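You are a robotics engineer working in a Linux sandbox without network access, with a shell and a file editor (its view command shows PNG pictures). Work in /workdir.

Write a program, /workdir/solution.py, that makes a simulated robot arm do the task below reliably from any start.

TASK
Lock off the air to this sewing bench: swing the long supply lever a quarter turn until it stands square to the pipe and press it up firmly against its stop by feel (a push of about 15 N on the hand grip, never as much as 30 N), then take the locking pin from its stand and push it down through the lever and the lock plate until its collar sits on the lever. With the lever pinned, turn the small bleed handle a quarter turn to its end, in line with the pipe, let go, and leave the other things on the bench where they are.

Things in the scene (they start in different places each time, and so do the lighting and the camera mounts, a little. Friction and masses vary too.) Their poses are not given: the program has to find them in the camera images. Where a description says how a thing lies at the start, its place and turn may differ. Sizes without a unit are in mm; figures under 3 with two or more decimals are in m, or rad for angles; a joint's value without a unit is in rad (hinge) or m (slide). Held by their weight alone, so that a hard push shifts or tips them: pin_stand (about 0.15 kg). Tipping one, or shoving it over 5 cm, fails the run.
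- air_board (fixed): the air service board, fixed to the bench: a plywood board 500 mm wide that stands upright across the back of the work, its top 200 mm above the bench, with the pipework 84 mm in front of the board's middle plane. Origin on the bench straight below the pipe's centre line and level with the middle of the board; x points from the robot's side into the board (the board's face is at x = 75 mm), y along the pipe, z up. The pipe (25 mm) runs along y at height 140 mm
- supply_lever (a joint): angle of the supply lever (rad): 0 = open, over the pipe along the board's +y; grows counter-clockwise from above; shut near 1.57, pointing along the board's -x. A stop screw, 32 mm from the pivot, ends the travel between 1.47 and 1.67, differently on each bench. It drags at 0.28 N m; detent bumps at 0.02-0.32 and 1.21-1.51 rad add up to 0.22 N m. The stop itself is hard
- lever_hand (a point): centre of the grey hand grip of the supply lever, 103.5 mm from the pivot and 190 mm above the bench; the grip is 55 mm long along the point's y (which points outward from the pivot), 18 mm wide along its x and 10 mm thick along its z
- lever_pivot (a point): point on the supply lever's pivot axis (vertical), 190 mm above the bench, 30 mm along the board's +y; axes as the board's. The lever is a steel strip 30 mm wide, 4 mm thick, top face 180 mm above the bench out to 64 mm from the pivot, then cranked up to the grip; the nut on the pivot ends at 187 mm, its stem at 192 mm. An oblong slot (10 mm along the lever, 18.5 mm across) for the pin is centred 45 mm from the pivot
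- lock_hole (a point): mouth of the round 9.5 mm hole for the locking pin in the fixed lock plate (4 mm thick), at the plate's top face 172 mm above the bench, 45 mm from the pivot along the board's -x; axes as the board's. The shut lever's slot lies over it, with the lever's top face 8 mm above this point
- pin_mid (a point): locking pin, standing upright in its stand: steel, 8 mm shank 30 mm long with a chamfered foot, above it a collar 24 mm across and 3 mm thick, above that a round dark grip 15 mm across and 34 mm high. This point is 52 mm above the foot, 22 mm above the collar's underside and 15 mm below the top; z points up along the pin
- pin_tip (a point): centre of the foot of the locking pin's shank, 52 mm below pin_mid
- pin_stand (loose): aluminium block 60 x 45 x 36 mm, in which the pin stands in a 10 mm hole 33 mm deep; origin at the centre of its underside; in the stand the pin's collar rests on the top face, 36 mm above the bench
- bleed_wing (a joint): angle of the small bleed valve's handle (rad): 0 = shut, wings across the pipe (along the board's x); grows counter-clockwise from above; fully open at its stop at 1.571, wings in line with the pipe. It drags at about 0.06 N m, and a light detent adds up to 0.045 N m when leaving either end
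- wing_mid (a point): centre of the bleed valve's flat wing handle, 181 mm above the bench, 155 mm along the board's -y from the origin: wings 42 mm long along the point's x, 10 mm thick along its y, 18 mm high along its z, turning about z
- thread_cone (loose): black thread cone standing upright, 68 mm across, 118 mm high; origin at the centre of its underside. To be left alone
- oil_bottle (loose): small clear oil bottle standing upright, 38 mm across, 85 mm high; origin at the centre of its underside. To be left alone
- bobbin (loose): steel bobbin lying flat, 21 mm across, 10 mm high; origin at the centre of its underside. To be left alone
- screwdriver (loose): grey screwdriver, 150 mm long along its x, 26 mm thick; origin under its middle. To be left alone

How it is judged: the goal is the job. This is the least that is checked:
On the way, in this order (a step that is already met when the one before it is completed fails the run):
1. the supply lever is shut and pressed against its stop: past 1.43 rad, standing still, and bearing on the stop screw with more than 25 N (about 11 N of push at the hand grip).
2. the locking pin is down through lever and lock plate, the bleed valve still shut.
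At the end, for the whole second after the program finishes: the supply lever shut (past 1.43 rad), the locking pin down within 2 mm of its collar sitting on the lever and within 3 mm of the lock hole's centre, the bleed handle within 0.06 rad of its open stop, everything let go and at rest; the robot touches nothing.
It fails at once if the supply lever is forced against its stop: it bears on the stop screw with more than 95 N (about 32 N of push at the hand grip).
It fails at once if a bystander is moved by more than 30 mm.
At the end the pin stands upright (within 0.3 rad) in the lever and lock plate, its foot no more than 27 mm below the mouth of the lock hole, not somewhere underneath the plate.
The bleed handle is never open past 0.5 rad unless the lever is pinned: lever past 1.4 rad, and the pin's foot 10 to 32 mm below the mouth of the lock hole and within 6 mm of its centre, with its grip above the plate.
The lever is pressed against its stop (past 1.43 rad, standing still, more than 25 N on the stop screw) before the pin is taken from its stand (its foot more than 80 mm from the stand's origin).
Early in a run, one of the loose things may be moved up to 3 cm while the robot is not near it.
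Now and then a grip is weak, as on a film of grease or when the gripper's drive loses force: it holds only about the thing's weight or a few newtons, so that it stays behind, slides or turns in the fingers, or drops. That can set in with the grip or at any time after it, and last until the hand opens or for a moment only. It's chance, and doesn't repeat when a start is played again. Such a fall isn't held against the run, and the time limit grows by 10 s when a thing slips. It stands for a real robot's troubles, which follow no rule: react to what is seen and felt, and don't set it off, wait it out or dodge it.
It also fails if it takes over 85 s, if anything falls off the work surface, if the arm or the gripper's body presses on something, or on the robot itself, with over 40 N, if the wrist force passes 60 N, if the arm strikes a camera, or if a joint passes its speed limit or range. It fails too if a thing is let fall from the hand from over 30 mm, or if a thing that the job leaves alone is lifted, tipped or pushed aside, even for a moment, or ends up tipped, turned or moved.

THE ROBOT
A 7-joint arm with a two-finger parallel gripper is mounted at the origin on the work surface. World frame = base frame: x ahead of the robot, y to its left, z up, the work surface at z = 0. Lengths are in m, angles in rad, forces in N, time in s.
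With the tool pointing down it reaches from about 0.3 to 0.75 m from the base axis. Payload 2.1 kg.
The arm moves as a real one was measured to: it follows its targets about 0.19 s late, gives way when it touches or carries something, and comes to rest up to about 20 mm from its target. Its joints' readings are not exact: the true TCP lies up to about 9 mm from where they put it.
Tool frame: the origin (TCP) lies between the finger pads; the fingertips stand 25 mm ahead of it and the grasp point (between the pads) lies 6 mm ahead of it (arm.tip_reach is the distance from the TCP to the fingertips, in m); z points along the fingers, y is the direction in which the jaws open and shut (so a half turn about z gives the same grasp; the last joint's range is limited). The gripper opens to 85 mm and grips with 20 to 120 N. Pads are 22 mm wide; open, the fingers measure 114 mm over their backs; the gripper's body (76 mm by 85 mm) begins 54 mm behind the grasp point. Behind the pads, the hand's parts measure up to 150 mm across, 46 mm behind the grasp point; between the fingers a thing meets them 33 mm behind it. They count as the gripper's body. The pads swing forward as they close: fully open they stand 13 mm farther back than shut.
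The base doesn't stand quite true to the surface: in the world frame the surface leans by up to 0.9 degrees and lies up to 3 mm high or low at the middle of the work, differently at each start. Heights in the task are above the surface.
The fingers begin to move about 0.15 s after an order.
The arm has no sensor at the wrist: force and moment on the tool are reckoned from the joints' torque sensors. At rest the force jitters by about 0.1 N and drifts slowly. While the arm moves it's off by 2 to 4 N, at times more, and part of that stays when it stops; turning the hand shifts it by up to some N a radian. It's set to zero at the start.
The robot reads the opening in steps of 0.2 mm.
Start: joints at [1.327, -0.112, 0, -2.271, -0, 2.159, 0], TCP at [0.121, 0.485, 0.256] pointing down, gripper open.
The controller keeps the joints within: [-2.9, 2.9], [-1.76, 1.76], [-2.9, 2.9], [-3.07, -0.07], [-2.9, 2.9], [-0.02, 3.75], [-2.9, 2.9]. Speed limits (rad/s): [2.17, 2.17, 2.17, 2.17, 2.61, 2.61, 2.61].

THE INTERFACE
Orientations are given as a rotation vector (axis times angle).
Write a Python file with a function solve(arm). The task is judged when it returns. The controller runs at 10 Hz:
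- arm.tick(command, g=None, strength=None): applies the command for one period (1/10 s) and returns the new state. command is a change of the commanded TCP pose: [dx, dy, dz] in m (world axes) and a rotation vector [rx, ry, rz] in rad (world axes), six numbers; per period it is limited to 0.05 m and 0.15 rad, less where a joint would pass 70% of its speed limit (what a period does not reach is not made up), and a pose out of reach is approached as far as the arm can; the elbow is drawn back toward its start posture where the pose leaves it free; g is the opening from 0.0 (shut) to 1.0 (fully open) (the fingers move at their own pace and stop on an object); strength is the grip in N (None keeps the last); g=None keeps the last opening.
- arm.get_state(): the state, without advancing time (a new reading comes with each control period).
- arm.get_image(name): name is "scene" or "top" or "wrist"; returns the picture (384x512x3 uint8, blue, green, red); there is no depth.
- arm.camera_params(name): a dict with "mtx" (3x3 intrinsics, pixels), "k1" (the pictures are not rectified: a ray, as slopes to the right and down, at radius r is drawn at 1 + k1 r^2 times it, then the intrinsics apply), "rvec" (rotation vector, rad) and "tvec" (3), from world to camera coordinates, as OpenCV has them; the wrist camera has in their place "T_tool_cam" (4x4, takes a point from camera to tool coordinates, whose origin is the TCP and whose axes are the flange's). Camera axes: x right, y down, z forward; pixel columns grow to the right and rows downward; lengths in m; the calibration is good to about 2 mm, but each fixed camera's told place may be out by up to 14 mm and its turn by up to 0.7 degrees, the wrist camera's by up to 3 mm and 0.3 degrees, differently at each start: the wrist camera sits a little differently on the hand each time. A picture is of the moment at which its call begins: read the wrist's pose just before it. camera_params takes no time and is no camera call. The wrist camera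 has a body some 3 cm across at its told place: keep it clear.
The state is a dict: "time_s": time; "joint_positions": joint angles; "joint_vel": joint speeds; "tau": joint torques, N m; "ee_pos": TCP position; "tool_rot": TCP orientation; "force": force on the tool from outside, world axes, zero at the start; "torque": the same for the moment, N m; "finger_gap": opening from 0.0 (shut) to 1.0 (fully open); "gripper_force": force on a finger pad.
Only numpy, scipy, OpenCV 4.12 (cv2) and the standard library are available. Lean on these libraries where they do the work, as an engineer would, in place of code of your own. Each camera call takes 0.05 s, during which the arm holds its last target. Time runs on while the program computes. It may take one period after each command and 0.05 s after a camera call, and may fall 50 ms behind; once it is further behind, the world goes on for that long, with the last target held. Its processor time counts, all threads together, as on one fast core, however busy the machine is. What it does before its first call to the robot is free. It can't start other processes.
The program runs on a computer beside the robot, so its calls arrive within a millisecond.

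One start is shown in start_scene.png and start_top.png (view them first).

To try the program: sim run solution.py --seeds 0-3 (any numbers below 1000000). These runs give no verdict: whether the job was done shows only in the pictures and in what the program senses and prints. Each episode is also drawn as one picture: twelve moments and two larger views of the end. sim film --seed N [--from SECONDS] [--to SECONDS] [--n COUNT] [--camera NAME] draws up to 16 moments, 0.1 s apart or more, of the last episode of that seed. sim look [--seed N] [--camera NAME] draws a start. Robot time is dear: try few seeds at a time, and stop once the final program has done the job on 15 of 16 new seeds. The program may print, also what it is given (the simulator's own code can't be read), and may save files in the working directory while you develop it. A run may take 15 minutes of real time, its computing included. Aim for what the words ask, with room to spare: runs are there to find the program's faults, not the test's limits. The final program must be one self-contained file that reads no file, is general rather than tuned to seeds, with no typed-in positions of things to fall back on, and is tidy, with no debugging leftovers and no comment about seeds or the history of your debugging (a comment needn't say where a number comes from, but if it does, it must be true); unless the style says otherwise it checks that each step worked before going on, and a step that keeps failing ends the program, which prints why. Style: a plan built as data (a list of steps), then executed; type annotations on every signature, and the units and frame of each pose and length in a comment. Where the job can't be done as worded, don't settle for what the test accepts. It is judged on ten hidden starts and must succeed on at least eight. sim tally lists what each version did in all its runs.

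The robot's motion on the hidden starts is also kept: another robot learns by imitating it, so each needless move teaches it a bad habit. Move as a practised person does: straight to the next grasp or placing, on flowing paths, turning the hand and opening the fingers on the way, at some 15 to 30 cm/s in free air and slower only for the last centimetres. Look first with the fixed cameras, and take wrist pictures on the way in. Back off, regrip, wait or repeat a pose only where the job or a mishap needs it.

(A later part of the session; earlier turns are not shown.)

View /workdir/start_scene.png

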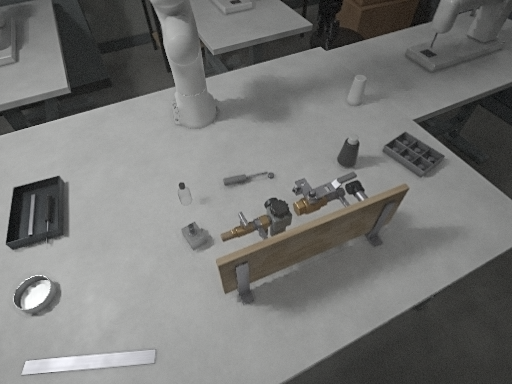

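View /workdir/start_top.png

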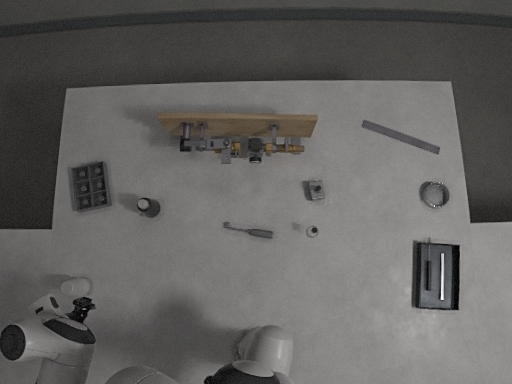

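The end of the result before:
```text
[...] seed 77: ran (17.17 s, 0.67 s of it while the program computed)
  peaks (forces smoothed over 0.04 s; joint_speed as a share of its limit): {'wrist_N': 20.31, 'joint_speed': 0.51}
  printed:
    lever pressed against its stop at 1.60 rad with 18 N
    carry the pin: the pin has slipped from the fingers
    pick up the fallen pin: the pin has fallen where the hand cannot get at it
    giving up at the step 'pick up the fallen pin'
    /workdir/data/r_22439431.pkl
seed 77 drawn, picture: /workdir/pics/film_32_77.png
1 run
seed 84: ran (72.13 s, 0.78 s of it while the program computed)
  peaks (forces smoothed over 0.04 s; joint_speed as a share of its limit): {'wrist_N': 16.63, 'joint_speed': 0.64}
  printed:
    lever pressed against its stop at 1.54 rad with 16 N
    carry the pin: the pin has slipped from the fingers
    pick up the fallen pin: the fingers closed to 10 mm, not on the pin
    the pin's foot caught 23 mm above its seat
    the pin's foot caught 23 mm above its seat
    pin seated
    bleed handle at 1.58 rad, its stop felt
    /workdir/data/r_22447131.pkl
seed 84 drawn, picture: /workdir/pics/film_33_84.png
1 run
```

View /workdir/pics/film_32_77.png

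View /workdir/pics/film_33_84.png

```bash
cd /workdir/dev; export OMP_NUM_THREADS=1; python3 show.py 9431 f 12 20 | cut -c1-140; python3 show.py 7131 f 12 80 | cut -c1-140;  python3 show.py 7131 t 12 68 | awk 'NR%3==0'| cut -c1-140; cd ..; sim tally | tail -3
```

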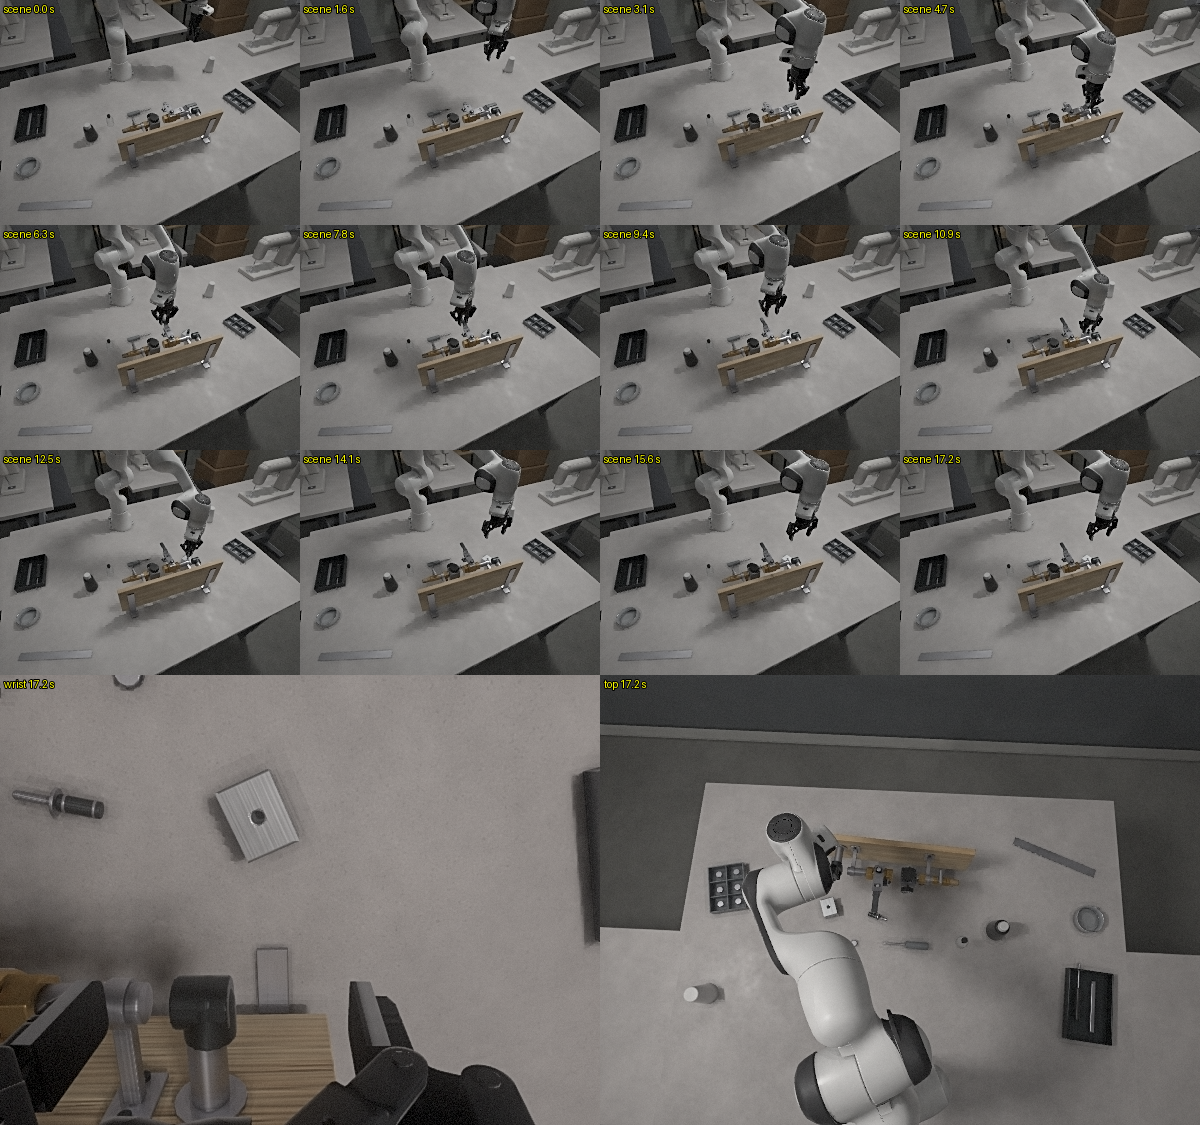

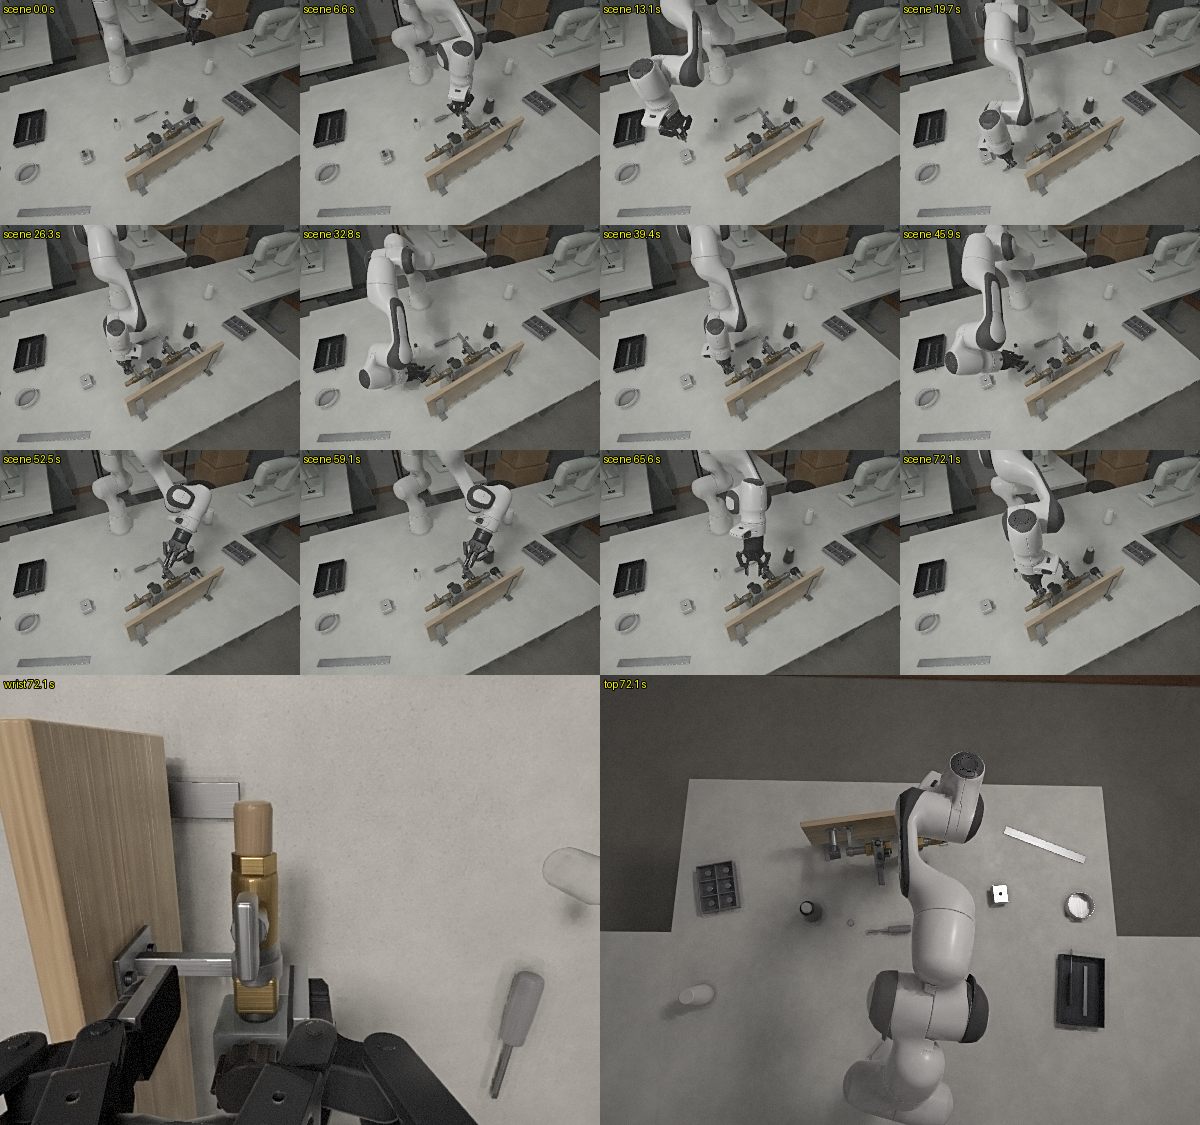

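```text
12.35 held_pin [-2.1  0.3 16.2  6.   0.3] 0.60 102 [0.62 0.27 1.24]
12.35 held_pin [-2.9  0.2 14.6 15.1  0.2] 0.62 102 [0.88 0.37 1.75]
14.60 fallen_pin [ 517.7  234.6    9.7 1849.9  -66.6] 0.21 70 [0.94 0.97 5.6 ]
14.60 fallen_pin [ 503.6  522.4   10.5 3032.    -4.2] 0.29 33 [2.28 3.87 5.8 ]
14.60 fallen_pin [595.8 542.6  11.2 579.3 -27.2] 0.36 19 [2.85 3.97 5.75]
14.60 fallen_pin [625.4 536.8  10.2 275.2 -38.4] 0.41 29 [2.79 4.01 5.8 ]
14.60 fallen_pin [548.8 520.9  10.1 270.   17.9] 0.37 48 [1.28 3.5  5.52]
14.60 fallen_pin [546.4 521.    9.2 320.2 -57. ] 0.40 50 [1.18 3.59 5.57]
14.60 fallen_pin [ 732.8  184.3   11.2 1024.3   22.6] 0.23 55 [4.34 1.94 5.69]
14.60 fallen_pin [ 493.5   97.2    8.7 1275.7 -176.4] 0.91 71 [0.38 2.14 3.93]
15.42 fallen_pin [ 496.7  521.5   10.2 3000.3    5.6] 0.36 29 [1.62 3.81 5.86]
15.42 fallen_pin [ 513.8  232.9    9.4 1937.3  -85.7] 0.25 71 [0.91 0.86 5.25]
15.42 fallen_pin [546.  521.1   9.9 330.2 -30.5] 0.52 45 [1.27 3.59 5.58]
15.42 fallen_pin [586.1 529.7  10.3 284.5  32.3] 0.52 33 [1.89 3.84 5.8 ]
15.42 fallen_pin [ 723.6  182.     9.6 1271.8   68.3] 0.23 60 [4.14 2.05 5.52]
15.42 fallen_pin [570.2 526.4  10.1 294.6   8.3] 0.43 38 [1.72 3.74 5.72]
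15.42 fallen_pin [ 493.2   97.2    9.1 1280.4 -153.3] 0.94 71 [0.35 2.28 4.09]
12.30 held_pin [-0.7  0.1 15.5 -3.9 -0.5] 0.55 97 [0.6  0.26 1.15]
12.30 held_pin [-0.9  0.1 15.2 -3.2 -0.6] 0.53 98 [0.89 0.35 1.73]
12.65 held_pin [-0.7  0.2 15.5 -0.9 -1.2] 0.65 97 [0.36 0.18 0.69]
13.00 held_pin [-0.7  0.2 15.4 -0.4 -2.1] 0.64 97 [0.25 0.15 0.48]
15.05 fallen_pin [  534.5  -368.2    19.  -2293.1    11.2] 0.16 80 [1.14 2.64 5.51]
15.05 fallen_pin [ 626.4 -253.6   20.2 1881.8  -83.4] 0.68 69 [1.49 1.12 4.63]
15.05 fallen_pin [ 623.  -243.3   20.3 1871.4  -89.2] 0.49 66 [1.72 1.53 5.69]
15.05 fallen_pin [ 553.1 -322.8   20.3  248.5  -76.8] 0.40 79 [0.51 2.2  5.36]
15.05 fallen_pin [  509.2  -350.7    17.7 -2763.2   -24.6] 0.31 76 [1.  2.6 5.5]
15.05 fallen_pin [  513.3  -338.7    17.8 -2923.5   -71.2] 0.45 83 [0.48 2.2  5.02]
15.05 fallen_pin [ 694.4   69.9   18.9 2107.1  -18.8] 0.19 64 [2.85 3.93 5.58]
15.05 fallen_pin [ 701.9   14.7   19.7 -921.2  -19.4] 0.31 62 [2.3  2.96 4.82]
15.05 fallen_pin [ 761.9  138.3   18.8 1502.6   -5.4] 0.28 53 [4.05 4.93 5.64]
15.05 fallen_pin [ 773.9 -138.4   20.  1668.7    6.4] 0.39 59 [3.68 1.34 4.99]
16.53 fallen_pin [ 650.6   61.4   18.6 2375.   -13.8] 0.20 72 [1.59 3.79 5.65]
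16.53 fallen_pin [ 629.5 -254.2   17.7 1882.2 -151.6] 0.87 70 [0.64 0.99 3.78]
17.05 fallen_pin [ 657.3   57.8   19.7 3010.1   42.3] 0.27 71 [1.21 3.6  5.21]
17.05 fallen_pin [ 629.1 -253.3   19.1 1888.3  -56.1] 0.83 75 [0.64 1.13 4.27]
17.36 fallen_pin [ 629.1 -253.5   19.3 1886.5  -78.4] 0.83 72 [0.54 0.84 3.29]
17.61 fallen_pin [ 629.1 -253.6   19.4 1884.9  -97.9] 0.80 72 [0.49 0.74 2.78]
17.86 fallen_pin [ 628.6 -253.4   19.4 1834.5  -98.5] 0.76 72 [0.5  0.7  2.53]
18.11 fallen_pin [ 628.9 -253.    19.3 1883.6 -107.9] 0.89 73 [0.46 0.71 2.28]
18.36 fallen_pin [ 629.2 -252.5   18.8 1932.9 -102.1] 0.65 80 [0.39 0.74 2.13]
18.61 fallen_pin [ 627.8 -252.5   18.7 1835.5 -100.8] 0.61 82 [0.4  0.71 1.99]
18.86 fallen_pin [ 628.6 -251.6   18.5 1925.3 -100.2] 0.60 86 [0.33 0.67 1.82]
19.11 fallen_pin [ 627.7 -251.    18.1 1891.1 -105.5] 0.84 96 [0.26 0.62 1.58]
19.36 fallen_pin [ 627.9 -249.6   17.4 1887.1 -104.8] 0.82 113 [0.22 0.64 1.32]
19.61 fallen_pin [ 628.  -248.6   17.2 1888.2 -109.4] 0.82 114 [0.18 0.65 1.11]
19.86 fallen_pin [ 628.1 -248.1   17.  1908.4 -118.6] 0.70 108 [0.17 0.69 1.03]
27.41 fallen_pin [  563.1  -148.1    16.7 -1241.    -57.1] 0.73 74 [0.33 0.46 1.36]
27.66 fallen_pin [  562.8  -149.4    16.6 -1248.8   -60. ] 0.65 68 [0.4  0.5  1.61]
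27.91 fallen_pin [  563.2  -149.1    16.5 -1256.5   -62.8] 0.68 65 [0.39 0.51 1.8 ]
28.16 fallen_pin [  563.9  -148.3    16.5 -1261.2   -65.5] 0.72 66 [0.43 0.48 1.92]
28.41 fallen_pin [  564.6  -147.8    16.6 -1261.5   -65.5] 0.71 67 [0.5  0.4  2.02]
28.66 fallen_pin [  564.3  -148.9    16.7 -1221.    -55.2] 0.67 68 [0.63 0.37 2.13]
28.91 fallen_pin [  565.2  -150.5    16.9 -1221.9   -54.5] 0.21 41 [2.78 1.22 2.32]
29.16 fallen_pin [  565.3  -151.4    17.1 -1253.7   -52.6] 0.69 32 [0.58 0.45 2.21]
29.41 fallen_pin [  564.7  -152.6    17.3 -1255.8   -50.4] 0.68 33 [0.55 0.47 2.35]
29.66 fallen_pin [  564.1  -153.1    17.7 -1244.3   -47.3] 0.86 28 [0.44 0.41 2.25]
29.91 fallen_pin [  564.1  -153.1    17.7 -1244.3   -47.3] 0.00 0 [3.03 3.03 2.47]
30.16 fallen_pin [  561.3  -152.1    18.3 -1229.7   -50. ] 0.91 18 [0.55 0.47 2.32]
30.41 fallen_pin [  560.4  -152.5    18.5 -1259.    -51.7] 0.79 27 [0.66 0.5  2.37]
30.66 fallen_pin [  559.3  -152.3    18.9 -1226.3   -60.5] 0.77 45 [0.67 0.57 2.28]
30.91 fallen_pin [  556.2  -153.     20.  -1240.4   -66.4] 0.85 60 [0.72 0.49 2.19]
31.16 fallen_pin [  560.   -150.7    19.3 -1226.5   -65.1] 0.84 69 [0.49 0.44 1.89]
31.41 fallen_pin [  560.2  -149.8    18.6 -1223.1   -65.8] 0.74 81 [0.46 0.48 1.66]
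31.66 fallen_pin [  560.4  -149.2    18.2 -1220.7   -66. ] 0.65 125 [0.39 0.4  1.34]
35.41 fallen_pin [  534.9  -363.9    17.2 -2275.5  -112.4] 0.34 67 [1.32 3.17 5.57]
35.41 fallen_pin [  563.6  -151.4    18.5 -1271.9    25.5] 0.73 69 [0.64 0.34 4.4 ]
35.92 fallen_pin [  535.3  -365.3    17.9 -2271.9   -78.2] 0.26 64 [1.03 3.09 5.38]
35.92 fallen_pin [  563.4  -151.3    18.6 -1276.     23.7] 0.71 70 [0.65 0.54 4.01]
36.23 fallen_pin [  563.4  -151.4    18.7 -1276.6    14.3] 0.65 72 [0.62 0.28 3.64]
36.48 fallen_pin [  560.   -145.4    18.3 -1234.3    22.8] 0.66 72 [0.59 0.4  3.37]
36.73 fallen_pin [  562.3  -151.6    19.5 -1235.7    35. ] 0.77 72 [0.57 0.35 2.84]
36.98 fallen_pin [  563.9  -151.5    19.8 -1265.8    39.5] 0.65 78 [0.53 0.4  2.52]
37.23 fallen_pin [  565.   -151.5    19.6 -1323.3    40.2] 0.63 80 [0.47 0.58 2.48]
37.48 fallen_pin [  562.8  -146.5    18.7 -1241.9    36.8] 0.70 85 [0.34 0.56 2.32]
37.73 fallen_pin [  563.   -146.2    18.3 -1226.1    40.5] 0.68 90 [0.26 0.63 2.21]
37.98 fallen_pin [  563.1  -146.2    17.9 -1222.4    42.1] 0.71 88 [0.26 0.66 2.08]
38.23 fallen_pin [  562.9  -145.4    17.3 -1220.7    51. ] 0.71 99 [0.26 0.64 1.85]
38.48 fallen_pin [  563.3  -145.9    16.4 -1217.     43.6] 0.63 122 [0.2  0.5  1.49]
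38.73 fallen_pin [  563.3  -145.2    17.3 -1214.3    52.2] 0.59 150 [0.17 0.45 1.13]
38.98 fallen_pin [  562.4  -142.6    16.4 -1209.1    49.9] 0.47 171 [0.16 0.54 1.1 ]
44.13 fallen_pin [  566.4  -146.2    17.5 -1254.7    24.3] 0.64 80 [0.3  0.51 1.46]
44.38 fallen_pin [  565.9  -148.5    17.8 -1211.1    24.2] 0.56 70 [0.43 0.6  1.71]
44.63 fallen_pin [  565.9  -153.6    18.1 -1194.5    26.9] 0.72 67 [0.43 0.49 1.91]
44.88 fallen_pin [  563.1  -146.6    18.4 -1214.9    28. ] 0.78 31 [0.98 0.74 2.12]
45.13 fallen_pin [  563.1  -146.6    18.4 -1214.9    28. ] 0.00 0 [3.15 3.09 2.34]
45.38 fallen_pin [  564.1  -148.7    18.  -1218.7    29.2] 0.63 19 [1.26 1.08 2.28]
45.63 fallen_pin [  564.1  -149.2    17.8 -1190.     29.4] 0.55 28 [1.37 1.   2.37]
45.88 fallen_pin [  567.9  -149.9    17.4 -1210.8    33.3] 0.78 23 [0.92 0.75 2.47]
46.13 fallen_pin [  563.3  -150.3    18.4 -1236.3    27.2] 0.65 66 [0.59 0.46 2.27]
46.38 fallen_pin [  563.3  -149.3    17.6 -1236.3    23.4] 0.69 121 [0.42 0.35 1.5 ]
46.63 fallen_pin [  563.3  -148.6    16.7 -1260.3    22.8] 0.57 151 [0.35 0.32 1.12]
47.78 held_pin [  -0.4    0.    20.  -784.9   -1.1] 0.54 128 [0.56 0.21 1.31]
47.78 held_pin [   2.7    0.2   27.3 -918.5   -1.6] 0.59 115 [0.95 0.28 2.24]
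48.13 held_pin [  -0.2   -0.1   20.5 -786.7   -0.7] 0.66 128 [0.34 0.15 0.78]
48.48 held_pin [  -0.2   -0.1   20.5 -787.8   -0.9] 0.68 128 [0.23 0.13 0.55]
48.48 held_pin [   2.8    0.1   27.7 -924.7   -2.5] 0.79 116 [0.61 0.2  1.48]
48.83 held_pin [  -0.1   -0.2   20.5 -789.2   -1. ] 0.66 127 [0.18 0.12 0.42]
48.83 held_pin [   1.3   -0.1   24.4 -880.9   -1.4] 0.74 119 [0.65 0.19 1.59]
49.18 held_pin [  -0.1   -0.2   20.5 -790.2   -1.3] 0.69 128 [0.15 0.11 0.35]
49.18 held_pin [   1.1   -0.2   24.  -878.    -1.3] 0.75 123 [0.63 0.18 1.53]
49.43 held_pin [  -0.1   -0.2   20.6 -791.    -1.5] 0.68 128 [0.14 0.11 0.33]
49.43 held_pin [   1.4   -0.1   24.8 -886.2   -1.8] 0.75 121 [0.62 0.19 1.54]
49.43 board [ 666.7   27.6  188.4  -11.9  -20.8  161.4 1522.6   -0. ] 0.72 456 [0.16 0.15 0.28]
49.68 held_pin [  -0.2   -0.2   20.8 -790.8   -1.6] 0.60 128 [0.13 0.1  0.32]
49.68 held_pin [   1.4   -0.2   25.1 -889.9   -1.8] 0.71 122 [0.62 0.18 1.48]
49.68 board [ 667.    27.9  189.    -9.5  -25.1  160.1 1521.1    4.1] 0.47 467 [0.16 0.26 0.38]
49.68 board [ 667.2   30.8  189.7  -10.3  -22.8  162.6 1521.9    5.9] 0.68 476 [0.16 0.19 0.25]
49.93 held_pin [  -0.2   -0.3   20.8 -791.9   -2.1] 0.66 128 [0.13 0.1  0.31]
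49.93 held_pin [   1.2   -0.2   24.7 -900.6   -2. ] 0.73 117 [0.64 0.19 1.57]
49.93 board [ 667.5   32.4  190.3   -8.7  -24.   161.8 1522.4    5.9] 0.76 423 [0.17 0.24 0.21]
50.18 held_pin [  -0.2   -0.3   20.9 -792.3   -2.2] 0.56 127 [0.13 0.11 0.31]
50.18 held_pin [   2.1   -0.2   26.7 -926.1   -3.2] 0.77 118 [0.56 0.19 1.32]
50.18 board [ 667.5   32.8  190.3   -8.   -24.   161.7 1522.9    5.9] 0.74 425 [0.16 0.22 0.16]
12.20 take_p [ 538.8 -350.9   79.7] [ 0.157 -0.001  0.003] [-0.  -0.8 20.1 -2.3] [ 0.4  6.3 -1.9] -0.30 g13.2 49 p0.0
12.55 carry_ [ 540.3 -351.8  121.1] [0.157 0.005 0.005] [-1.5  0.1 54.5 -2.3] [ 0.9  5.6 -1.1] -0.15 g13.2 49 p0.0
12.90 carry_ [ 539.9 -345.9  204.1] [ 0.155 -0.003  0.006] [ 4.6 23.8 17.2 -0.2] [-0.9  4.6  0.5] -0.30 g13.2 49 p0.0
13.25 carry_ [ 558.8 -288.5  229.5] [ 0.153 -0.008  0.001] [ 1.9 50.3 11.7  1.4] [-0.7  4.3 -0.7] -0.32 g13.2 49 p0.0
13.55 carry_ [ 574.5 -211.6  245.5] [ 0.16  -0.006  0.003] [-7.   9.3  4.  -5.4] [1.2 7.  1.3] -0.20 g20.0 0 p0.0
13.85  [ 569.6 -201.4  252.1] [ 0.156 -0.005  0.   ] [ 1.7  2.4 -0.3  4.6] [-0.   5.8  0.1] -0.30 g0.0 0 p0.0
14.15  [ 569.9 -200.3  252. ] [ 0.158 -0.005  0.001] [ 1.4  1.3 -0.2  2.7] [0.5 6.7 0.4] -0.30 g35.6 0 p0.0
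14.45 pick_u [ 570.1 -200.1  252.1] [ 0.159 -0.006  0.   ] [7.7 1.1 2.2 1.4] [0.1 6.6 0.2] -0.31 g48.0 0 p0.0
14.75 pick_u [ 585.1 -196.7  259.3] [ 0.161 -0.008 -0.   ] [22.7 -2.3 -2.4 -5.4] [-0.9  6.   1.5] -0.34 g84.8 0 p0.0
15.05 pick_u [ 608.6 -198.6  257.9] [ 0.157 -0.004  0.002] [ 2.7 -0.4 -1.  -2. ] [0.9 5.6 1.2] -0.24 g85.1 0 p0.0
15.93 pick_u [ 612.4 -198.4  256.4] [ 0.157 -0.001  0.001] [18.3  1.8  0.5 -1.9] [-0.9  5.9  0.6] -0.30 g85.1 0 p0.0
16.23 pick_u [ 641.6 -189.9  262.4] [ 0.157 -0.    -0.002] [29.2 -1.5 -5.5 -2.3] [0.3 7.  2.2] -0.32 g85.1 0 p0.0
16.53 pick_u [ 670.6 -191.6  256.1] [ 0.154 -0.     0.001] [2.8 0.6 0.8 0.6] [1.6 6.1 0.8] -0.25 g85.1 0 p0.0
16.95 pick_u [ 672.3 -189.8  255.6] [ 0.156  0.001 -0.001] [ 1.1 -1.3  1.3 -0.9] [0.3 6.5 1.3] -0.29 g85.1 0 p0.0
17.36 pick_u [ 672.5 -192.   257.2] [ 0.153  0.001 -0.001] [ 0.9  0.9 -0.4  2. ] [ 1.1  6.2 -0.1] -0.21 g85.1 0 p0.0
17.76 pick_u [ 670.7 -197.1  251.6] [ 0.046 -0.003  0.002] [  -7.4   -8.3  -14.  -213.6] [0.9 7.4 1.5] -0.35 g36.0 0 p0.0
18.11 pick_u [ 659.9 -216.2  228.1] [-0.313 -0.002  0.003] [  -9.2   -6.7  -14.1 -260. ] [2.5 8.4 0.9] -0.58 g34.1 0 p0.0
18.51 pick_u [ 644.6 -236.4  201.2] [-0.779 -0.003 -0.001] [  -9.8   -8.4  -17.5 -282.3] [5.4 7.1 1.3] -0.69 g34.1 0 p0.0
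18.86 pick_u [ 629.5 -253.2  175.3] [-1.145 -0.001 -0.   ] [ -0.6   0.7 -24.1 -84.7] [6.7 7.8 2. ] -1.10 g34.1 0 p0.0
19.26 pick_u [ 626.7 -253.3  117.4] [-1.227 -0.004 -0.002] [  1.6   1.8 -32.7 -10.4] [7.2 6.4 1. ] -0.96 g34.1 0 p0.0
19.61 pick_u [ 625.6 -251.5   67. ] [-1.245 -0.005 -0.007] [  2.2   1.2 -17.8  -7.5] [7.8 7.9 0.6] -1.16 g34.1 0 p0.0
20.01 pick_u [ 625.2 -248.7   36.3] [-1.251 -0.002 -0.005] [ 2.9  0.3 -1.1  5. ] [6.7 6.8 0.2] -1.00 g34.1 0 p0.0
20.31 pick_u [ 626.8 -246.4   34.4] [-1.242  0.    -0.004] [ 1.3 -1.7  0.6  9.2] [7.3 7.9 3.1] -1.07 g13.5 28 p0.0
20.61 pick_u [ 626.8 -247.2   34.5] [-1.234 -0.003 -0.007] [ 1.3 -0.9  1.9  1. ] [7.7 8.  2.3] -1.16 g12.6 50 p0.0
20.91 pick_u [ 628.3 -248.9   38.2] [-1.231 -0.004 -0.002] [-0.2  0.8 19.6 -1.9] [ 6.9  7.2 -0.6] -1.01 g12.6 50 p0.0
21.21 pick_u [ 628.5 -248.7   71.3] [-1.232 -0.003 -0.008] [-0.4  0.6 47.7 -1.6] [ 7.2  6.8 -0.8] -1.02 g12.6 50 p0.0
21.51 pick_u [ 628.3 -247.8  146.7] [-1.231 -0.001 -0.008] [-0.2 -0.3 50.3 -2.3] [ 6.7  7.  -1. ] -1.00 g12.6 50 p0.0
21.81 pick_u [ 629.1 -247.5  226.5] [-1.23  -0.003 -0.004] [-1.6  0.4 24.3 26.7] [7.7 6.8 2.3] -0.99 g12.6 50 p0.0
22.11 pick_u [ 626.9 -243.   258.2] [-1.119 -0.008  0.   ] [ -4.5   4.9  -9.5 186. ] [6.8 7.5 0.5] -1.03 g12.6 50 p0.0
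22.41 pick_u [ 622.3 -233.2  243. ] [-0.801 -0.001 -0.003] [ -6.9   7.2  -3.9 227.5] [5.2 8.4 0.6] -0.88 g12.6 50 p0.0
22.71 pick_u [ 616.1 -220.7  232.8] [-0.443  0.001  0.001] [ -7.6   6.6  -3.4 229.5] [3.  7.5 1.2] -0.62 g12.6 50 p0.0
23.01 pick_u [ 608.7 -207.9  224.1] [-0.083 -0.     0.005] [ -7.1   5.8  -4.3 229.4] [1.6 5.6 1.2] -0.28 g12.6 50 p0.0
23.31 pick_u [ 601.3 -195.3  214. ] [ 0.277 -0.002  0.008] [ -6.6   5.2  -3.9 229.4] [-0.9  5.3 -0.2] -0.31 g12.6 50 p0.0
23.61 pick_u [ 593.9 -182.6  204.2] [ 0.638 -0.004  0.01 ] [ -6.1   4.6  -3.7 229. ] [-0.5  3.   0.1] -0.05 g12.6 50 p0.0
23.91 pick_u [ 586.8 -169.   194.3] [ 0.999 -0.006  0.011] [ -5.9   2.9  -3.5 227.8] [-0.8  1.2 -0.1] -0.00 g12.6 50 p0.0
24.21 pick_u [ 579.1 -157.   184.4] [ 1.359 -0.01   0.011] [ -5.1   3.   -3.3 227.9] [-0.6 -0.3 -0. ] -0.09 g12.6 50 p0.0
24.51 pick_u [ 571.3 -146.3  174.6] [ 1.705 -0.013  0.011] [ -2.5   1.4  -5.4 155.7] [ 1.  -1.1  0.2] -0.05 g12.6 50 p0.0
24.81 pick_u [ 565.1 -142.9  157.7] [ 1.873 -0.01   0.009] [  2.9  -0.9 -30.3  20.9] [ 2.  -3.4  1.3] -0.28 g12.6 50 p0.0
25.11 pick_u [ 564.1 -142.9  107.8] [ 1.884 -0.011  0.007] [  4.   -0.9 -31.4   9.2] [ 2.6 -2.3  0.6] -0.16 g12.6 50 p0.0
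25.41 pick_u [ 562.8 -142.2   59.9] [ 1.888 -0.017  0.01 ] [ 5.3 -1.6 -8.2  5.3] [ 1.7 -2.9 -1.4] -0.25 g12.6 50 p0.0
25.71 pick_u [ 563.1 -142.7   43. ] [ 1.889 -0.015  0.011] [ 5.  -1.1 -5.2  5.1] [ 2.2 -2.7  0.7] -0.22 g12.6 50 p0.0
26.01 pick_u [ 563.6 -142.4   34.6] [ 1.89  -0.013  0.011] [ 4.5 -1.4  0.4  3.7] [ 1.6 -1.4  4.2] -0.15 g12.6 51 p0.0
26.31 pick_u [ 564.2 -143.9   34.8] [ 1.891 -0.007  0.013] [3.9 0.1 0.1 3.2] [ 2.5 -2.8  1.9] -0.19 g18.7 0 p0.0
26.61 pick_u [ 564.5 -143.5   35.3] [ 1.892 -0.008  0.011] [ 3.6 -0.3 19.2  2.2] [ 2.4 -1.5  0.2] -0.09 g34.1 0 p0.0
26.91 pick_u [ 566.4 -144.5   69.5] [ 1.892 -0.015  0.012] [ 1.7  0.7 56.4  2.2] [ 1.1 -2.9 -0.8] -0.26 g34.1 0 p0.0
27.21 pick_u [ 567.3 -144.1  154. ] [ 1.891 -0.012  0.012] [ 0.8  0.4 50.   3. ] [ 2.  -1.6 -0.3] -0.11 g34.1 0 p0.0
27.56 pick_u [ 567.8 -145.   240.1] [ 1.889 -0.008  0.006] [  0.3   0.9  13.3 -60.9] [ 1.1 -1.4  1.4] -0.14 g34.1 0 p0.0
27.91 pick_u [ 566.6 -143.7  254.5] [1.712 0.035 0.01 ] [   1.4   -2.3   -8.7 -233.1] [ 0.9 -1.8  1.1] -0.13 g34.1 0 p0.0
28.31 pick_u [ 564.3 -145.3  240.2] [1.316 0.136 0.006] [   3.6   -3.5   -7.1 -317.9] [-0.2  0.7  1.8] 0.05 g34.1 0 p0.0
28.66 pick_u [ 562.3 -145.7  231.7] [0.947 0.224 0.016] [   5.6   -5.2   -8.9 -341.3] [-1.1  2.1  1.8] -0.08 g34.1 0 p0.0
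29.06 pick_u [ 561.  -151.7  222. ] [0.497 0.348 0.011] [   7.2   -1.8  -12.  -371.8] [0.8 5.  1.4] -0.09 g34.1 0 p0.0
29.41 pick_u [ 561.3 -153.6  211.7] [0.108 0.439 0.017] [   7.1   -2.5  -12.2 -375.7] [1.3 7.2 2.5] -0.50 g34.1 0 p0.0
29.81 pick_u [ 563.7 -155.9  198.4] [-0.35   0.553  0.014] [   4.9   -4.5  -11.5 -398.9] [3.7 6.8 3.2] -0.74 g34.1 0 p0.0
30.16 pick_u [ 567.5 -163.   184.9] [-0.742  0.643  0.013] [   0.9   -1.4   -8.1 -383.7] [4.8 8.  2.1] -1.11 g34.1 0 p0.0
30.56 pick_u [ 571.  -172.5  169.3] [-1.161  0.756  0.01 ] [ -5.4   7.9  -5.9 -71.9] [6.7 6.1 2.4] -1.33 g34.1 0 p0.0
30.91 pick_u [ 565.9 -167.7  144.7] [-1.229  0.769  0.005] [ -1.2   3.  -35.9  -6.4] [8.3 5.6 4.7] -1.28 g34.1 0 p0.0
31.31 pick_u [ 560.3 -164.3   77.5] [-1.24   0.773 -0.008] [  1.1  -0.6 -20.    3.2] [9.  4.8 2.3] -1.27 g34.1 0 p0.0
31.66 pick_u [ 560.7 -161.3   44.8] [-1.235  0.774 -0.007] [ 3.7 -1.3 -9.3 10.1] [7.  5.9 2.8] -1.25 g34.1 0 p0.0
32.01 pick_u [ 563.2 -159.5   34. ] [-1.215  0.778 -0.003] [ 1.6 -2.2 -0.2 -6. ] [8.6 6.  2.9] -1.37 g28.2 0 p0.0
32.31 pick_u [ 562.8 -160.4   35. ] [-1.216  0.779 -0.005] [ 2.  -1.3 -1.3 -4.8] [7.6 6.7 3.2] -1.36 g9.8 48 p0.0
32.61  [ 562.5 -160.3   35.1] [-1.21   0.775 -0.008] [ 0.3 -0.  -0.1 -5.6] [7.7 5.3 2. ] -1.19 g30.4 0 p0.0
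32.91 pick_u [ 563.  -160.2   36.4] [-1.213  0.775 -0.009] [-0.2 -0.1 18.1 -3.4] [8.6 5.3 1.4] -1.25 g48.0 0 p0.0
33.21 pick_u [ 565.7 -160.5   71.8] [-1.215  0.784 -0.005] [-2.9  0.1 54.2 -1.1] [7.5 5.9 1.4] -1.25 g84.8 0 p0.0
33.51 pick_u [ 565.5 -161.1  157. ] [-1.213  0.781 -0.003] [-2.6  0.7 47.  -3.1] [7.8 5.5 3.3] -1.24 g85.1 0 p0.0
33.81 pick_u [ 562.5 -160.5  232.6] [-1.201  0.769 -0.001] [ 2.6  0.2 20.8 63.4] [7.4 5.6 2.5] -1.28 g85.1 0 p0.0
34.11 pick_u [ 566.9 -161.5  259.1] [-1.028  0.668  0.006] [  6.6   1.1  -2.3 177.4] [7.2 5.5 2.6] -1.12 g85.1 0 p0.0
34.41 pick_u [ 583.9 -159.2  253.3] [-0.732  0.497  0.001] [ -1.3  -1.1   3.5 194.1] [5.9 6.8 2.2] -0.93 g85.1 0 p0.0
34.71 pick_u [ 600.2 -159.7  254. ] [-0.422  0.313  0.008] [ -8.5  -0.7   2.8 197.6] [3.8 7.9 2.6] -0.75 g85.1 0 p0.0
35.01 pick_u [ 609.9 -160.8  256.7] [-0.11   0.133  0.011] [ -9.6   0.4   0.2 176.2] [1.5 6.3 1.6] -0.42 g85.1 0 p0.0
35.31 pick_u [ 608.8 -160.7  257.1] [0.111 0.016 0.005] [-6.   0.4 -0.3 43.6] [0.4 5.3 1.5] -0.22 g85.1 0 p0.0
35.72 pick_u [ 603.2 -160.   258.1] [0.144 0.004 0.002] [-0.4 -0.4 -1.3 10.6] [1.2 6.1 0.9] -0.20 g85.1 0 p0.0
36.13 pick_u [ 603.8 -160.6  256.5] [ 0.149 -0.001  0.003] [-0.9  0.2  0.3  5.4] [0.5 5.5 0.8] -0.22 g85.1 0 p0.0
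36.48 pick_u [ 602.8 -161.   255.9] [ 0.131 -0.001  0.001] [  -3.9    1.6   -7.4 -118.9] [0.9 6.3 1.6] -0.25 g58.8 0 p0.0
36.88 pick_u [ 594.1 -158.5  235. ] [-0.202 -0.005  0.   ] [  -9.5    3.4  -15.4 -265.4] [2.2 6.8 0.8] -0.38 g34.1 0 p0.0
37.23 pick_u [ 582.  -155.2  210.1] [-0.597 -0.005 -0.001] [  -8.6    2.   -14.7 -275.3] [3.2 7.3 0.8] -0.64 g34.1 0 p0.0
37.63 pick_u [ 568.5 -153.6  184. ] [-1.066 -0.005 -0.003] [  -3.7    3.9   -9.5 -190.2] [7.4 7.1 1.1] -0.92 g34.1 0 p0.0
37.98 pick_u [ 562.1 -148.2  169.9] [-1.238 -0.005 -0.002] [  0.8   1.7 -18.7  -0.8] [7.1 6.9 1.1] -0.99 g34.1 0 p0.0
38.38 pick_u [ 560.7 -146.1  119. ] [-1.233 -0.004  0.003] [  2.3   0.2 -34.6   8. ] [ 6.9  6.3 -0.4] -0.93 g34.1 0 p0.0
38.73 pick_u [ 560.6 -144.4   66.7] [-1.221 -0.002 -0.   ] [  2.5  -1.3 -18.4   1.7] [8.5 7.5 1.1] -1.09 g34.1 0 p0.0
39.13 pick_u [ 560.2 -144.7   36.2] [-1.215  0.    -0.001] [ 3.1 -0.5 -0.9  0.9] [7.1 6.8 0.3] -0.97 g34.1 0 p0.0
39.43 pick_u [ 562.  -145.1   34.7] [-1.215  0.    -0.001] [ 1.2 -0.1  0.6  0.7] [6.6 6.7 2.6] -0.98 g13.5 27 p0.0
39.73 pick_u [ 562.2 -145.1   34.8] [-1.215 -0.    -0.   ] [ 1.  -0.1  2.   0.6] [7.  6.5 1.7] -0.92 g12.6 50 p0.0
40.03 pick_u [ 563.3 -145.4   38.4] [-1.215 -0.    -0.001] [ 0.   0.2 19.6  0.6] [ 6.8  7.5 -0.8] -1.05 g12.6 50 p0.0
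40.33 pick_u [ 563.2 -145.9   71.2] [-1.215  0.002 -0.007] [ 0.1  0.7 48.1  0.5] [ 7.3  7.  -1.7] -1.02 g12.6 50 p0.0
40.63 pick_u [ 562.9 -146.3  145.7] [-1.214  0.002 -0.008] [ 0.3  1.1 51.6 -0.2] [ 6.5  7.4 -1.1] -1.05 g12.6 50 p0.0
40.93 pick_u [ 564.3 -146.8  226.2] [-1.214 -0.001 -0.004] [-0.7  1.8 19.  -3.1] [7.2 7.  1. ] -1.00 g12.6 50 p0.0
41.23 pick_u [ 564.1 -144.6  240.3] [-1.224 -0.004  0.006] [  2.6   0.5 -43.4 -14.4] [7.5 6.8 2.3] -1.00 g12.6 50 p0.0
41.53 pick_u [ 566.4 -142.6  175.8] [-1.243 -0.001  0.   ] [  1.7  -1.1 -30.3  -5.2] [ 7.7  7.6 -0.9] -1.10 g12.6 50 p0.0
41.83 pick_u [ 566.6 -143.3  122.7] [-1.247  0.001 -0.001] [  1.5  -0.4 -31.8  -0.4] [7.5 6.4 0.9] -0.97 g12.6 50 p0.0
42.13 pick_u [ 565.5 -142.8   74.4] [-1.245 -0.    -0.003] [  2.6  -1.  -17.4  -3. ] [ 6.8  6.7 -0.3] -0.98 g12.6 50 p0.0
42.43 pick_u [ 564.4 -143.2   48.1] [-1.248  0.002 -0.005] [ 3.7 -0.5 -6.4 -0.1] [ 7.2  7.  -0.2] -1.00 g12.6 50 p0.0
42.73 pick_u [ 564.9 -143.2   37.5] [-1.248  0.001 -0.004] [ 3.2 -0.5 -2.2 -0.1] [7.7 7.4 0.3] -1.12 g12.6 50 p0.0
43.03 pick_u [ 566.2 -143.6   35.4] [-1.248  0.001 -0.003] [ 1.9 -0.2 -0.1 -0.1] [7.6 7.  1.8] -1.03 g18.4 0 p0.0
43.33 pick_u [ 567.2 -143.8   36.2] [-1.248  0.    -0.001] [ 0.9  0.1 18.6 -0.1] [7.3 7.3 0.8] -1.05 g34.1 0 p0.0
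43.63 pick_u [ 568.3 -144.5   70.6] [-1.248  0.002 -0.006] [-0.2  0.7 55.7  0. ] [ 7.3  6.9 -2.6] -1.03 g34.1 0 p0.0
43.93 pick_u [ 568.4 -145.1  155.4] [-1.249 -0.001 -0.006] [-0.3  1.4 48.9  1.5] [7.1 6.8 0.5] -1.02 g34.1 0 p0.0
44.28 pick_u [ 568.9 -145.3  241.3] [-1.248 -0.004  0.001] [-0.6  0.2  6.6 -0.6] [7.6 6.5 1.7] -1.02 g34.1 0 p0.0
44.63 pick_u [ 559.  -144.   244.7] [-1.249  0.19  -0.007] [ 10.4  -8.6 -33.5  10.5] [7.4 7.7 2.9] -1.17 g34.1 0 p0.0
45.03 pick_u [ 556.5 -159.8  194.3] [-1.228  0.628 -0.019] [ 13.1  -3.5 -20.5  25.5] [8.5 5.5 3.8] -1.37 g34.1 0 p0.0
45.38 pick_u [ 564.5 -163.9  162. ] [-1.216  0.78  -0.005] [ 3.2  5.  11.7  1.3] [7.1 6.  2.5] -1.18 g34.1 0 p0.0
45.78 pick_u [ 568.  -158.9  159.6] [-1.215  0.772 -0.001] [  0.2  -1.1 -34.9   3.5] [8.1 5.9 4.2] -1.28 g34.1 0 p0.0
46.13 pick_u [ 567.2 -160.1  101.4] [-1.208  0.767 -0.006] [  3.9  -1.7 -28.4   1.5] [7.3 4.8 3.5] -1.11 g34.1 0 p0.0
46.53 pick_u [ 568.2 -161.7   48.6] [-1.224  0.776 -0.003] [ -0.1  -0.7 -12.3  -9.8] [8.2 6.1 2.3] -1.35 g34.1 0 p0.0
46.88 pick_u [ 566.7 -162.5   31.7] [-1.24   0.774 -0.005] [  0.7   1.1   0.9 -11.3] [8.5 4.8 3.2] -1.20 g34.1 0 p0.0
47.18 pick_u [ 567.2 -162.5   31.2] [-1.254  0.778 -0.004] [ 0.1  1.3  1.  -6.5] [7.1 4.8 3.5] -1.13 g11.7 49 p0.0
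47.48 pick_u [ 567.9 -162.    31.3] [-1.254  0.779  0.001] [-0.6  0.9  6.  -6. ] [6.6 5.6 1.7] -1.19 g11.7 49 p0.0
47.78 carry_ [ 570.5 -161.6   41.5] [-1.259  0.778  0.002] [-3.2  0.5 29.8 -1.4] [9.  6.  0.6] -1.41 g11.7 49 p0.0
48.13 carry_ [ 571.4 -163.   101.6] [-1.261  0.786 -0.001] [-4.1  1.8 50.   0.6] [7.2 5.2 0.6] -1.19 g11.7 49 p0.0
48.48 carry_ [ 576.8 -157.1  174.8] [-1.249  0.7    0.005] [-2.9 30.7 22.  22.2] [8.  3.4 2.1] -1.14 g11.7 49 p0.0
48.83 carry_ [ 595.7 -104.4  208.6] [-1.208  0.366 -0.014] [-10.7  36.7  27.4  38.2] [7.9 5.  0.1] -1.14 g11.7 49 p0.0
49.18 carry_ [599.5 -37.1 253.4] [-1.147 -0.065 -0.026] [-3.4 26.  20.1 31.8] [ 7.9  6.9 -0.4] -1.00 g11.7 49 p0.0
49.58 carry_ [601.   20.9 283.1] [-1.091 -0.487 -0.02 ] [ 7.1 25.8  1.2 34. ] [ 6.6  7.2 -2.1] -0.45 g11.7 49 p0.0
49.93 insert [606.   63.7 277.9] [-1.038 -0.749 -0.002] [ 5.6 -0.1 -0.2 -0.3] [ 6.5  7.2 -3. ] -0.10 g11.7 49 p0.0
50.33 insert [609.9  62.8 266.2] [-1.036 -0.795 -0.009] [ 1.4  4.1 -7.6 -2.5] [ 6.4  7.5 -2.5] -0.25 g11.7 49 p0.0
50.68 insert [609.6  67.5 256.6] [-1.036 -0.794 -0.009] [ 1.1  0.7  1.  -2.1] [ 5.9  7.3 -2.7] -0.17 g11.7 49 p0.0
51.03 insert [610.9  67.4 256.4] [-1.036 -0.796 -0.004] [-0.3  0.8 -1.  -1.6] [ 6.4  7.5 -1.7] -0.19 g11.7 49 p0.0
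51.33 insert [609.7  67.2 252.7] [-1.043 -0.796  0.001] [ 0.9  1.  -3.8  5.2] [ 7.1  7.  -2.5] -0.09 g11.7 49 p0.0
51.63 insert [610.1  67.  248.3] [-1.041 -0.801 -0.   ] [ 0.5  1.1 -6.   3.8] [ 5.9  7.5 -1.6] -0.15 g11.7 49 p0.0
51.93 insert [610.2  68.1 246.3] [-1.041 -0.802  0.002] [-0.7  0.5 -4.6  3. ] [5.7 6.6 5.8] -0.23 g11.7 49 p4.5
52.23 insert [610.1  66.5 246.5] [-1.04  -0.803  0.004] [-1.   0.2 -1.1  2.6] [6.9 8.4 2.2] 0.08 g11.7 49 p4.5
52.53 insert [611.   66.2 246.6] [-1.039 -0.801  0.004] [ 1.3  1.5 -1.1  1. ] [5.8 7.1 1.3] -0.23 g11.7 49 p4.5
52.83 insert [611.1  69.2 246.5] [-1.032 -0.8   -0.002] [-1.   1.7 -1.  -5.8] [4.  6.4 3.5] -0.76 g11.7 50 p4.5
53.13 insert [608.6  68.5 246.5] [-1.029 -0.802 -0.006] [-1.  -1.2 -1.1 -8.7] [6.7 8.2 2.4] 0.02 g11.7 49 p4.5
53.43 insert [610.3  63.9 246.5] [-1.043 -0.796  0.004] [ 2.2  1.9 -0.9  5.7] [5.4 8.8 0.8] -0.00 g11.7 49 p4.5
53.73 insert [611.6  68.4 246.7] [-1.034 -0.8   -0.009] [-0.1 -1.4  2.7 -3.8] [4.8 5.5 1.9] -0.51 g11.7 49 p0.0
54.13 insert [611.   68.3 251.5] [-1.037 -0.794 -0.007] [0.9 0.7 5.7 0.3] [ 6.7  6.9 -2.3] -0.23 g11.7 49 p0.0
54.48 insert [611.5  67.7 254.5] [-1.034 -0.795 -0.007] [ 1.5  1.   2.9 -1.7] [ 4.6  8.1 -3. ] -0.39 g11.7 49 p0.0
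54.88 insert [611.5  68.  254.8] [-1.033 -0.796 -0.008] [ 1.6  0.8  2.6 -3.4] [ 5.3  7.4 -3.6] -0.34 g11.7 49 p0.0
55.23 insert [612.1  68.  255.6] [-1.034 -0.797 -0.005] [ 1.   0.9  1.8 -1.7] [ 6.   7.5 -2.9] -0.29 g11.7 49 p0.0
55.63 insert [612.3  67.9 255.8] [-1.035 -0.798 -0.005] [ 0.5  1.   1.6 -1.3] [ 5.1  7.7 -3.3] -0.36 g11.7 49 p0.0
55.98 insert [612.5  68.1 256.4] [-1.033 -0.798 -0.004] [ 0.   0.9  1.  -2.5] [ 6.1  7.8 -2.4] -0.36 g11.7 49 p0.0
56.33 insert [612.8  68.8 257.2] [-1.034 -0.799 -0.   ] [-0.4  0.1 -1.6 -1.3] [ 6.4  7.5 -2.1] -0.17 g11.7 49 p0.0
56.63 insert [612.6  68.4 256.5] [-1.039 -0.803  0.004] [-0.3  0.4 -7.4  3.2] [5.4 7.5 0.1] -0.22 g11.7 49 p0.0
56.93 insert [613.1  67.7 255.8] [-1.038 -0.811  0.006] [-1.5  1.3 -9.   2.6] [6.2 7.3 4.7] -0.24 g11.7 49 p4.5
57.23 insert [613.   66.9 255.6] [-1.038 -0.812  0.006] [-2.6  1.1 -0.9  2.9] [7.4 8.6 2.7] 0.06 g11.7 49 p4.5
57.53 insert [612.2  65.1 254.6] [-1.038 -0.805  0.001] [ 1.5  3.3 -0.2  2.4] [6.1 7.1 0.2] -0.20 g11.7 49 p4.5
57.83 insert [612.3  70.6 254.4] [-1.029 -0.806 -0.007] [ 0.3  1.2 -0.8 -6.9] [4.6 5.3 2.9] -0.52 g11.7 50 p4.5
58.13 insert [610.6  69.6 254.3] [-1.035 -0.806 -0.005] [-1.1 -0.6 -0.9 -0.9] [7.6 6.7 1.5] 0.07 g11.7 49 p4.5
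58.43 insert [609.3  65.7 248.8] [-1.037 -0.795 -0.002] [2.9 1.6 1.6 2. ] [ 6.2  7.9 -3.7] -0.08 g11.7 49 p0.0
58.73 insert [610.5  67.8 246.7] [-1.034 -0.798 -0.003] [ 2.3  0.8 -3.7 -1.6] [6.6 7.1 0.5] -0.16 g11.7 49 p0.0
59.03 insert [611.1  67.2 246.5] [-1.039 -0.803  0.001] [  1.6   1.6 -10.1   3.2] [4.4 8.2 2. ] -0.55 g11.7 49 p0.0
59.33 insert [611.4  67.  245.9] [-1.037 -0.807  0.   ] [-1.3  0.4 -3.7  1.9] [5.5 7.5 7.3] -0.34 g11.7 49 p4.5
59.63 insert [612.1  64.4 246.2] [-1.038 -0.803  0.003] [-0.3  1.4  2.5 -0.9] [4.3 9.1 3.1] -0.41 g11.7 49 p0.0
60.03 insert [610.4  69.3 250.6] [-1.036 -0.801 -0.002] [-1.7 -0.7  6.6  0.8] [ 7.2  6.7 -4. ] -0.09 g11.7 49 p0.0
60.38 insert [609.6  69.  256.3] [-1.035 -0.802  0.002] [-2.5 -0.6  1.   0.8] [ 6.8  7.6 -2.8] -0.17 g11.7 49 p0.0
60.78 insert [608.1  69.2 256.6] [-1.034 -0.803 -0.003] [-1.2 -0.7  0.8 -1. ] [ 7.2  8.1 -3. ] -0.17 g11.7 49 p0.0
61.13 insert [606.9  68.6 256.5] [-1.033 -0.801 -0.004] [ 0.2 -0.1  0.2 -1.8] [ 6.4  7.9 -3. ] -0.20 g11.7 49 p0.0
61.43 insert [606.7  68.5 255.6] [-1.033 -0.804 -0.003] [ 0.6  0.  -4.4 -2.2] [ 7.4  7.1 -2.7] -0.00 g11.7 49 p0.0
61.73 insert [607.2  67.4 253.5] [-1.036 -0.806  0.   ] [ 0.8  0.7 -3.7  0.7] [7.4 7.6 3.4] 0.05 g11.7 49 p4.5
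62.03 insert [608.5  68.9 248.4] [-1.032 -0.8   -0.002] [-0.1  0.4  2.5 -3.4] [ 6.3  7.5 -2.9] -0.21 g11.7 49 p0.0
62.33 insert [607.4  70.1 247.3] [-1.031 -0.801 -0.002] [-0.1 -1.8 -4.  -3.8] [ 7.3  8.2 -2.1] -0.06 g11.7 49 p0.0
62.63 insert [607.9  68.7 246. ] [-1.037 -0.808  0.003] [-1.3 -0.3 -6.5  2.4] [6.1 8.1 1.5] -0.17 g11.7 49 p4.5
62.93 insert [606.2  69.4 239.3] [-1.03  -0.796  0.004] [-0.4 -2.3  4.4 -5.3] [10.5  9.2 -2.9] 0.73 g11.7 50 p0.0
63.23 insert [607.4  69.2 240.3] [-1.033 -0.797  0.007] [-0.  -1.2 -6.8 -1.8] [ 8.3  8.6 -1.8] 0.26 g11.7 49 p0.0
63.53 insert [607.2  70.1 230.9] [-1.036 -0.8    0.005] [ 0.4 -2.1 -6.3  1.2] [ 7.9  8.9 -1.9] 0.19 g11.7 49 p0.0
63.83 insert [607.4  70.8 227.7] [-1.035 -0.801  0.004] [-0.2 -0.3 -0.1  0.2] [ 6.7  6.7 -2.7] -0.09 g17.6 0 p0.0
64.13 confir [607.4  70.8 227.7] [-1.035 -0.801  0.004] [-0.2 -0.3  3.4  0.2] [ 6.7  7.3 -2. ] -0.13 g42.1 0 p0.0
64.48 open_b [608.9  71.1 240.1] [-1.035 -0.806 -0.002] [ 0.1 -4.5 20.1 24.7] [ 7.   6.9 -2.6] -0.13 g42.1 0 p0.0
64.78 open_b [619.1  60.9 264.7] [-0.936 -0.737 -0.006] [  5.6 -29.7   3.1 150.8] [ 5.5  9.4 -2. ] -0.17 g39.9 0 p0.0
65.08 open_b [634.1  13.1 269. ] [-0.723 -0.576 -0.005] [ 11.5 -29.1   0.9 237.5] [ 5.8  7.1 -1.9] -0.21 g39.9 0 p0.0
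65.43 open_b [637.6 -17.6 269.6] [-0.524 -0.442 -0.006] [ 32.8 -55.1   2.1 394.7] [ 3.   7.9 -1.2] -0.38 g39.9 0 p0.0
65.78 open_b [647.8 -42.2 273.1] [-0.353 -0.355 -0.01 ] [ 39.8 -74.4  -3.9 482.9] [ 2.4  7.5 -0.5] -0.26 g39.9 0 p0.0
66.18 open_b [661.6 -85.5 270.7] [-0.08  -0.161 -0.034] [ 26.9 -38.5 -23.9 263.2] [1.8 6.6 0.2] -0.29 g39.9 0 p0.0
66.53 open_b [ 681.  -128.4  249.4] [ 0.164 -0.007 -0.005] [ 6.1  2.7 -2.5 31.5] [1.8 4.4 2.2] -0.13 g39.9 0 p0.0
66.93 open_b [ 685.7 -124.4  237.5] [ 0.191 -0.     0.002] [  0.5  -2.5 -17.4  10.4] [0.8 6.6 1.2] -0.22 g39.9 0 p0.0
67.28 open_b [ 685.5 -128.6  212.3] [ 0.199 -0.     0.004] [ 0.7  1.4 -2.3  4.7] [0.7 5.  1.1] -0.19 g39.9 0 p0.0
67.58 open_b [ 685.8 -126.7  209.3] [0.205 0.002 0.003] [ 0.4 -0.4  0.5 -1.2] [-2.4  6.   2.7] -0.23 g8.9 36 p0.0
67.88 open_b [ 685.8 -126.7  209.2] [0.213 0.003 0.002] [ 0.4 -0.4  0.6 81.1] [-1.7  5.6  2.4] -0.31 g8.9 37 p0.0
version 11, dev/drop2.py: 1 runs, on seeds 77; peak wrist force 20 N, highest fall 55 mm, largest shift of a thing to be left alone 1 mm
version 12, dev/drop3.py: 1 runs, on seeds 84; peak wrist force 17 N, highest fall 143 mm, largest shift of a thing to be left alone 1 mm
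The program as it stands hasn't run.
```

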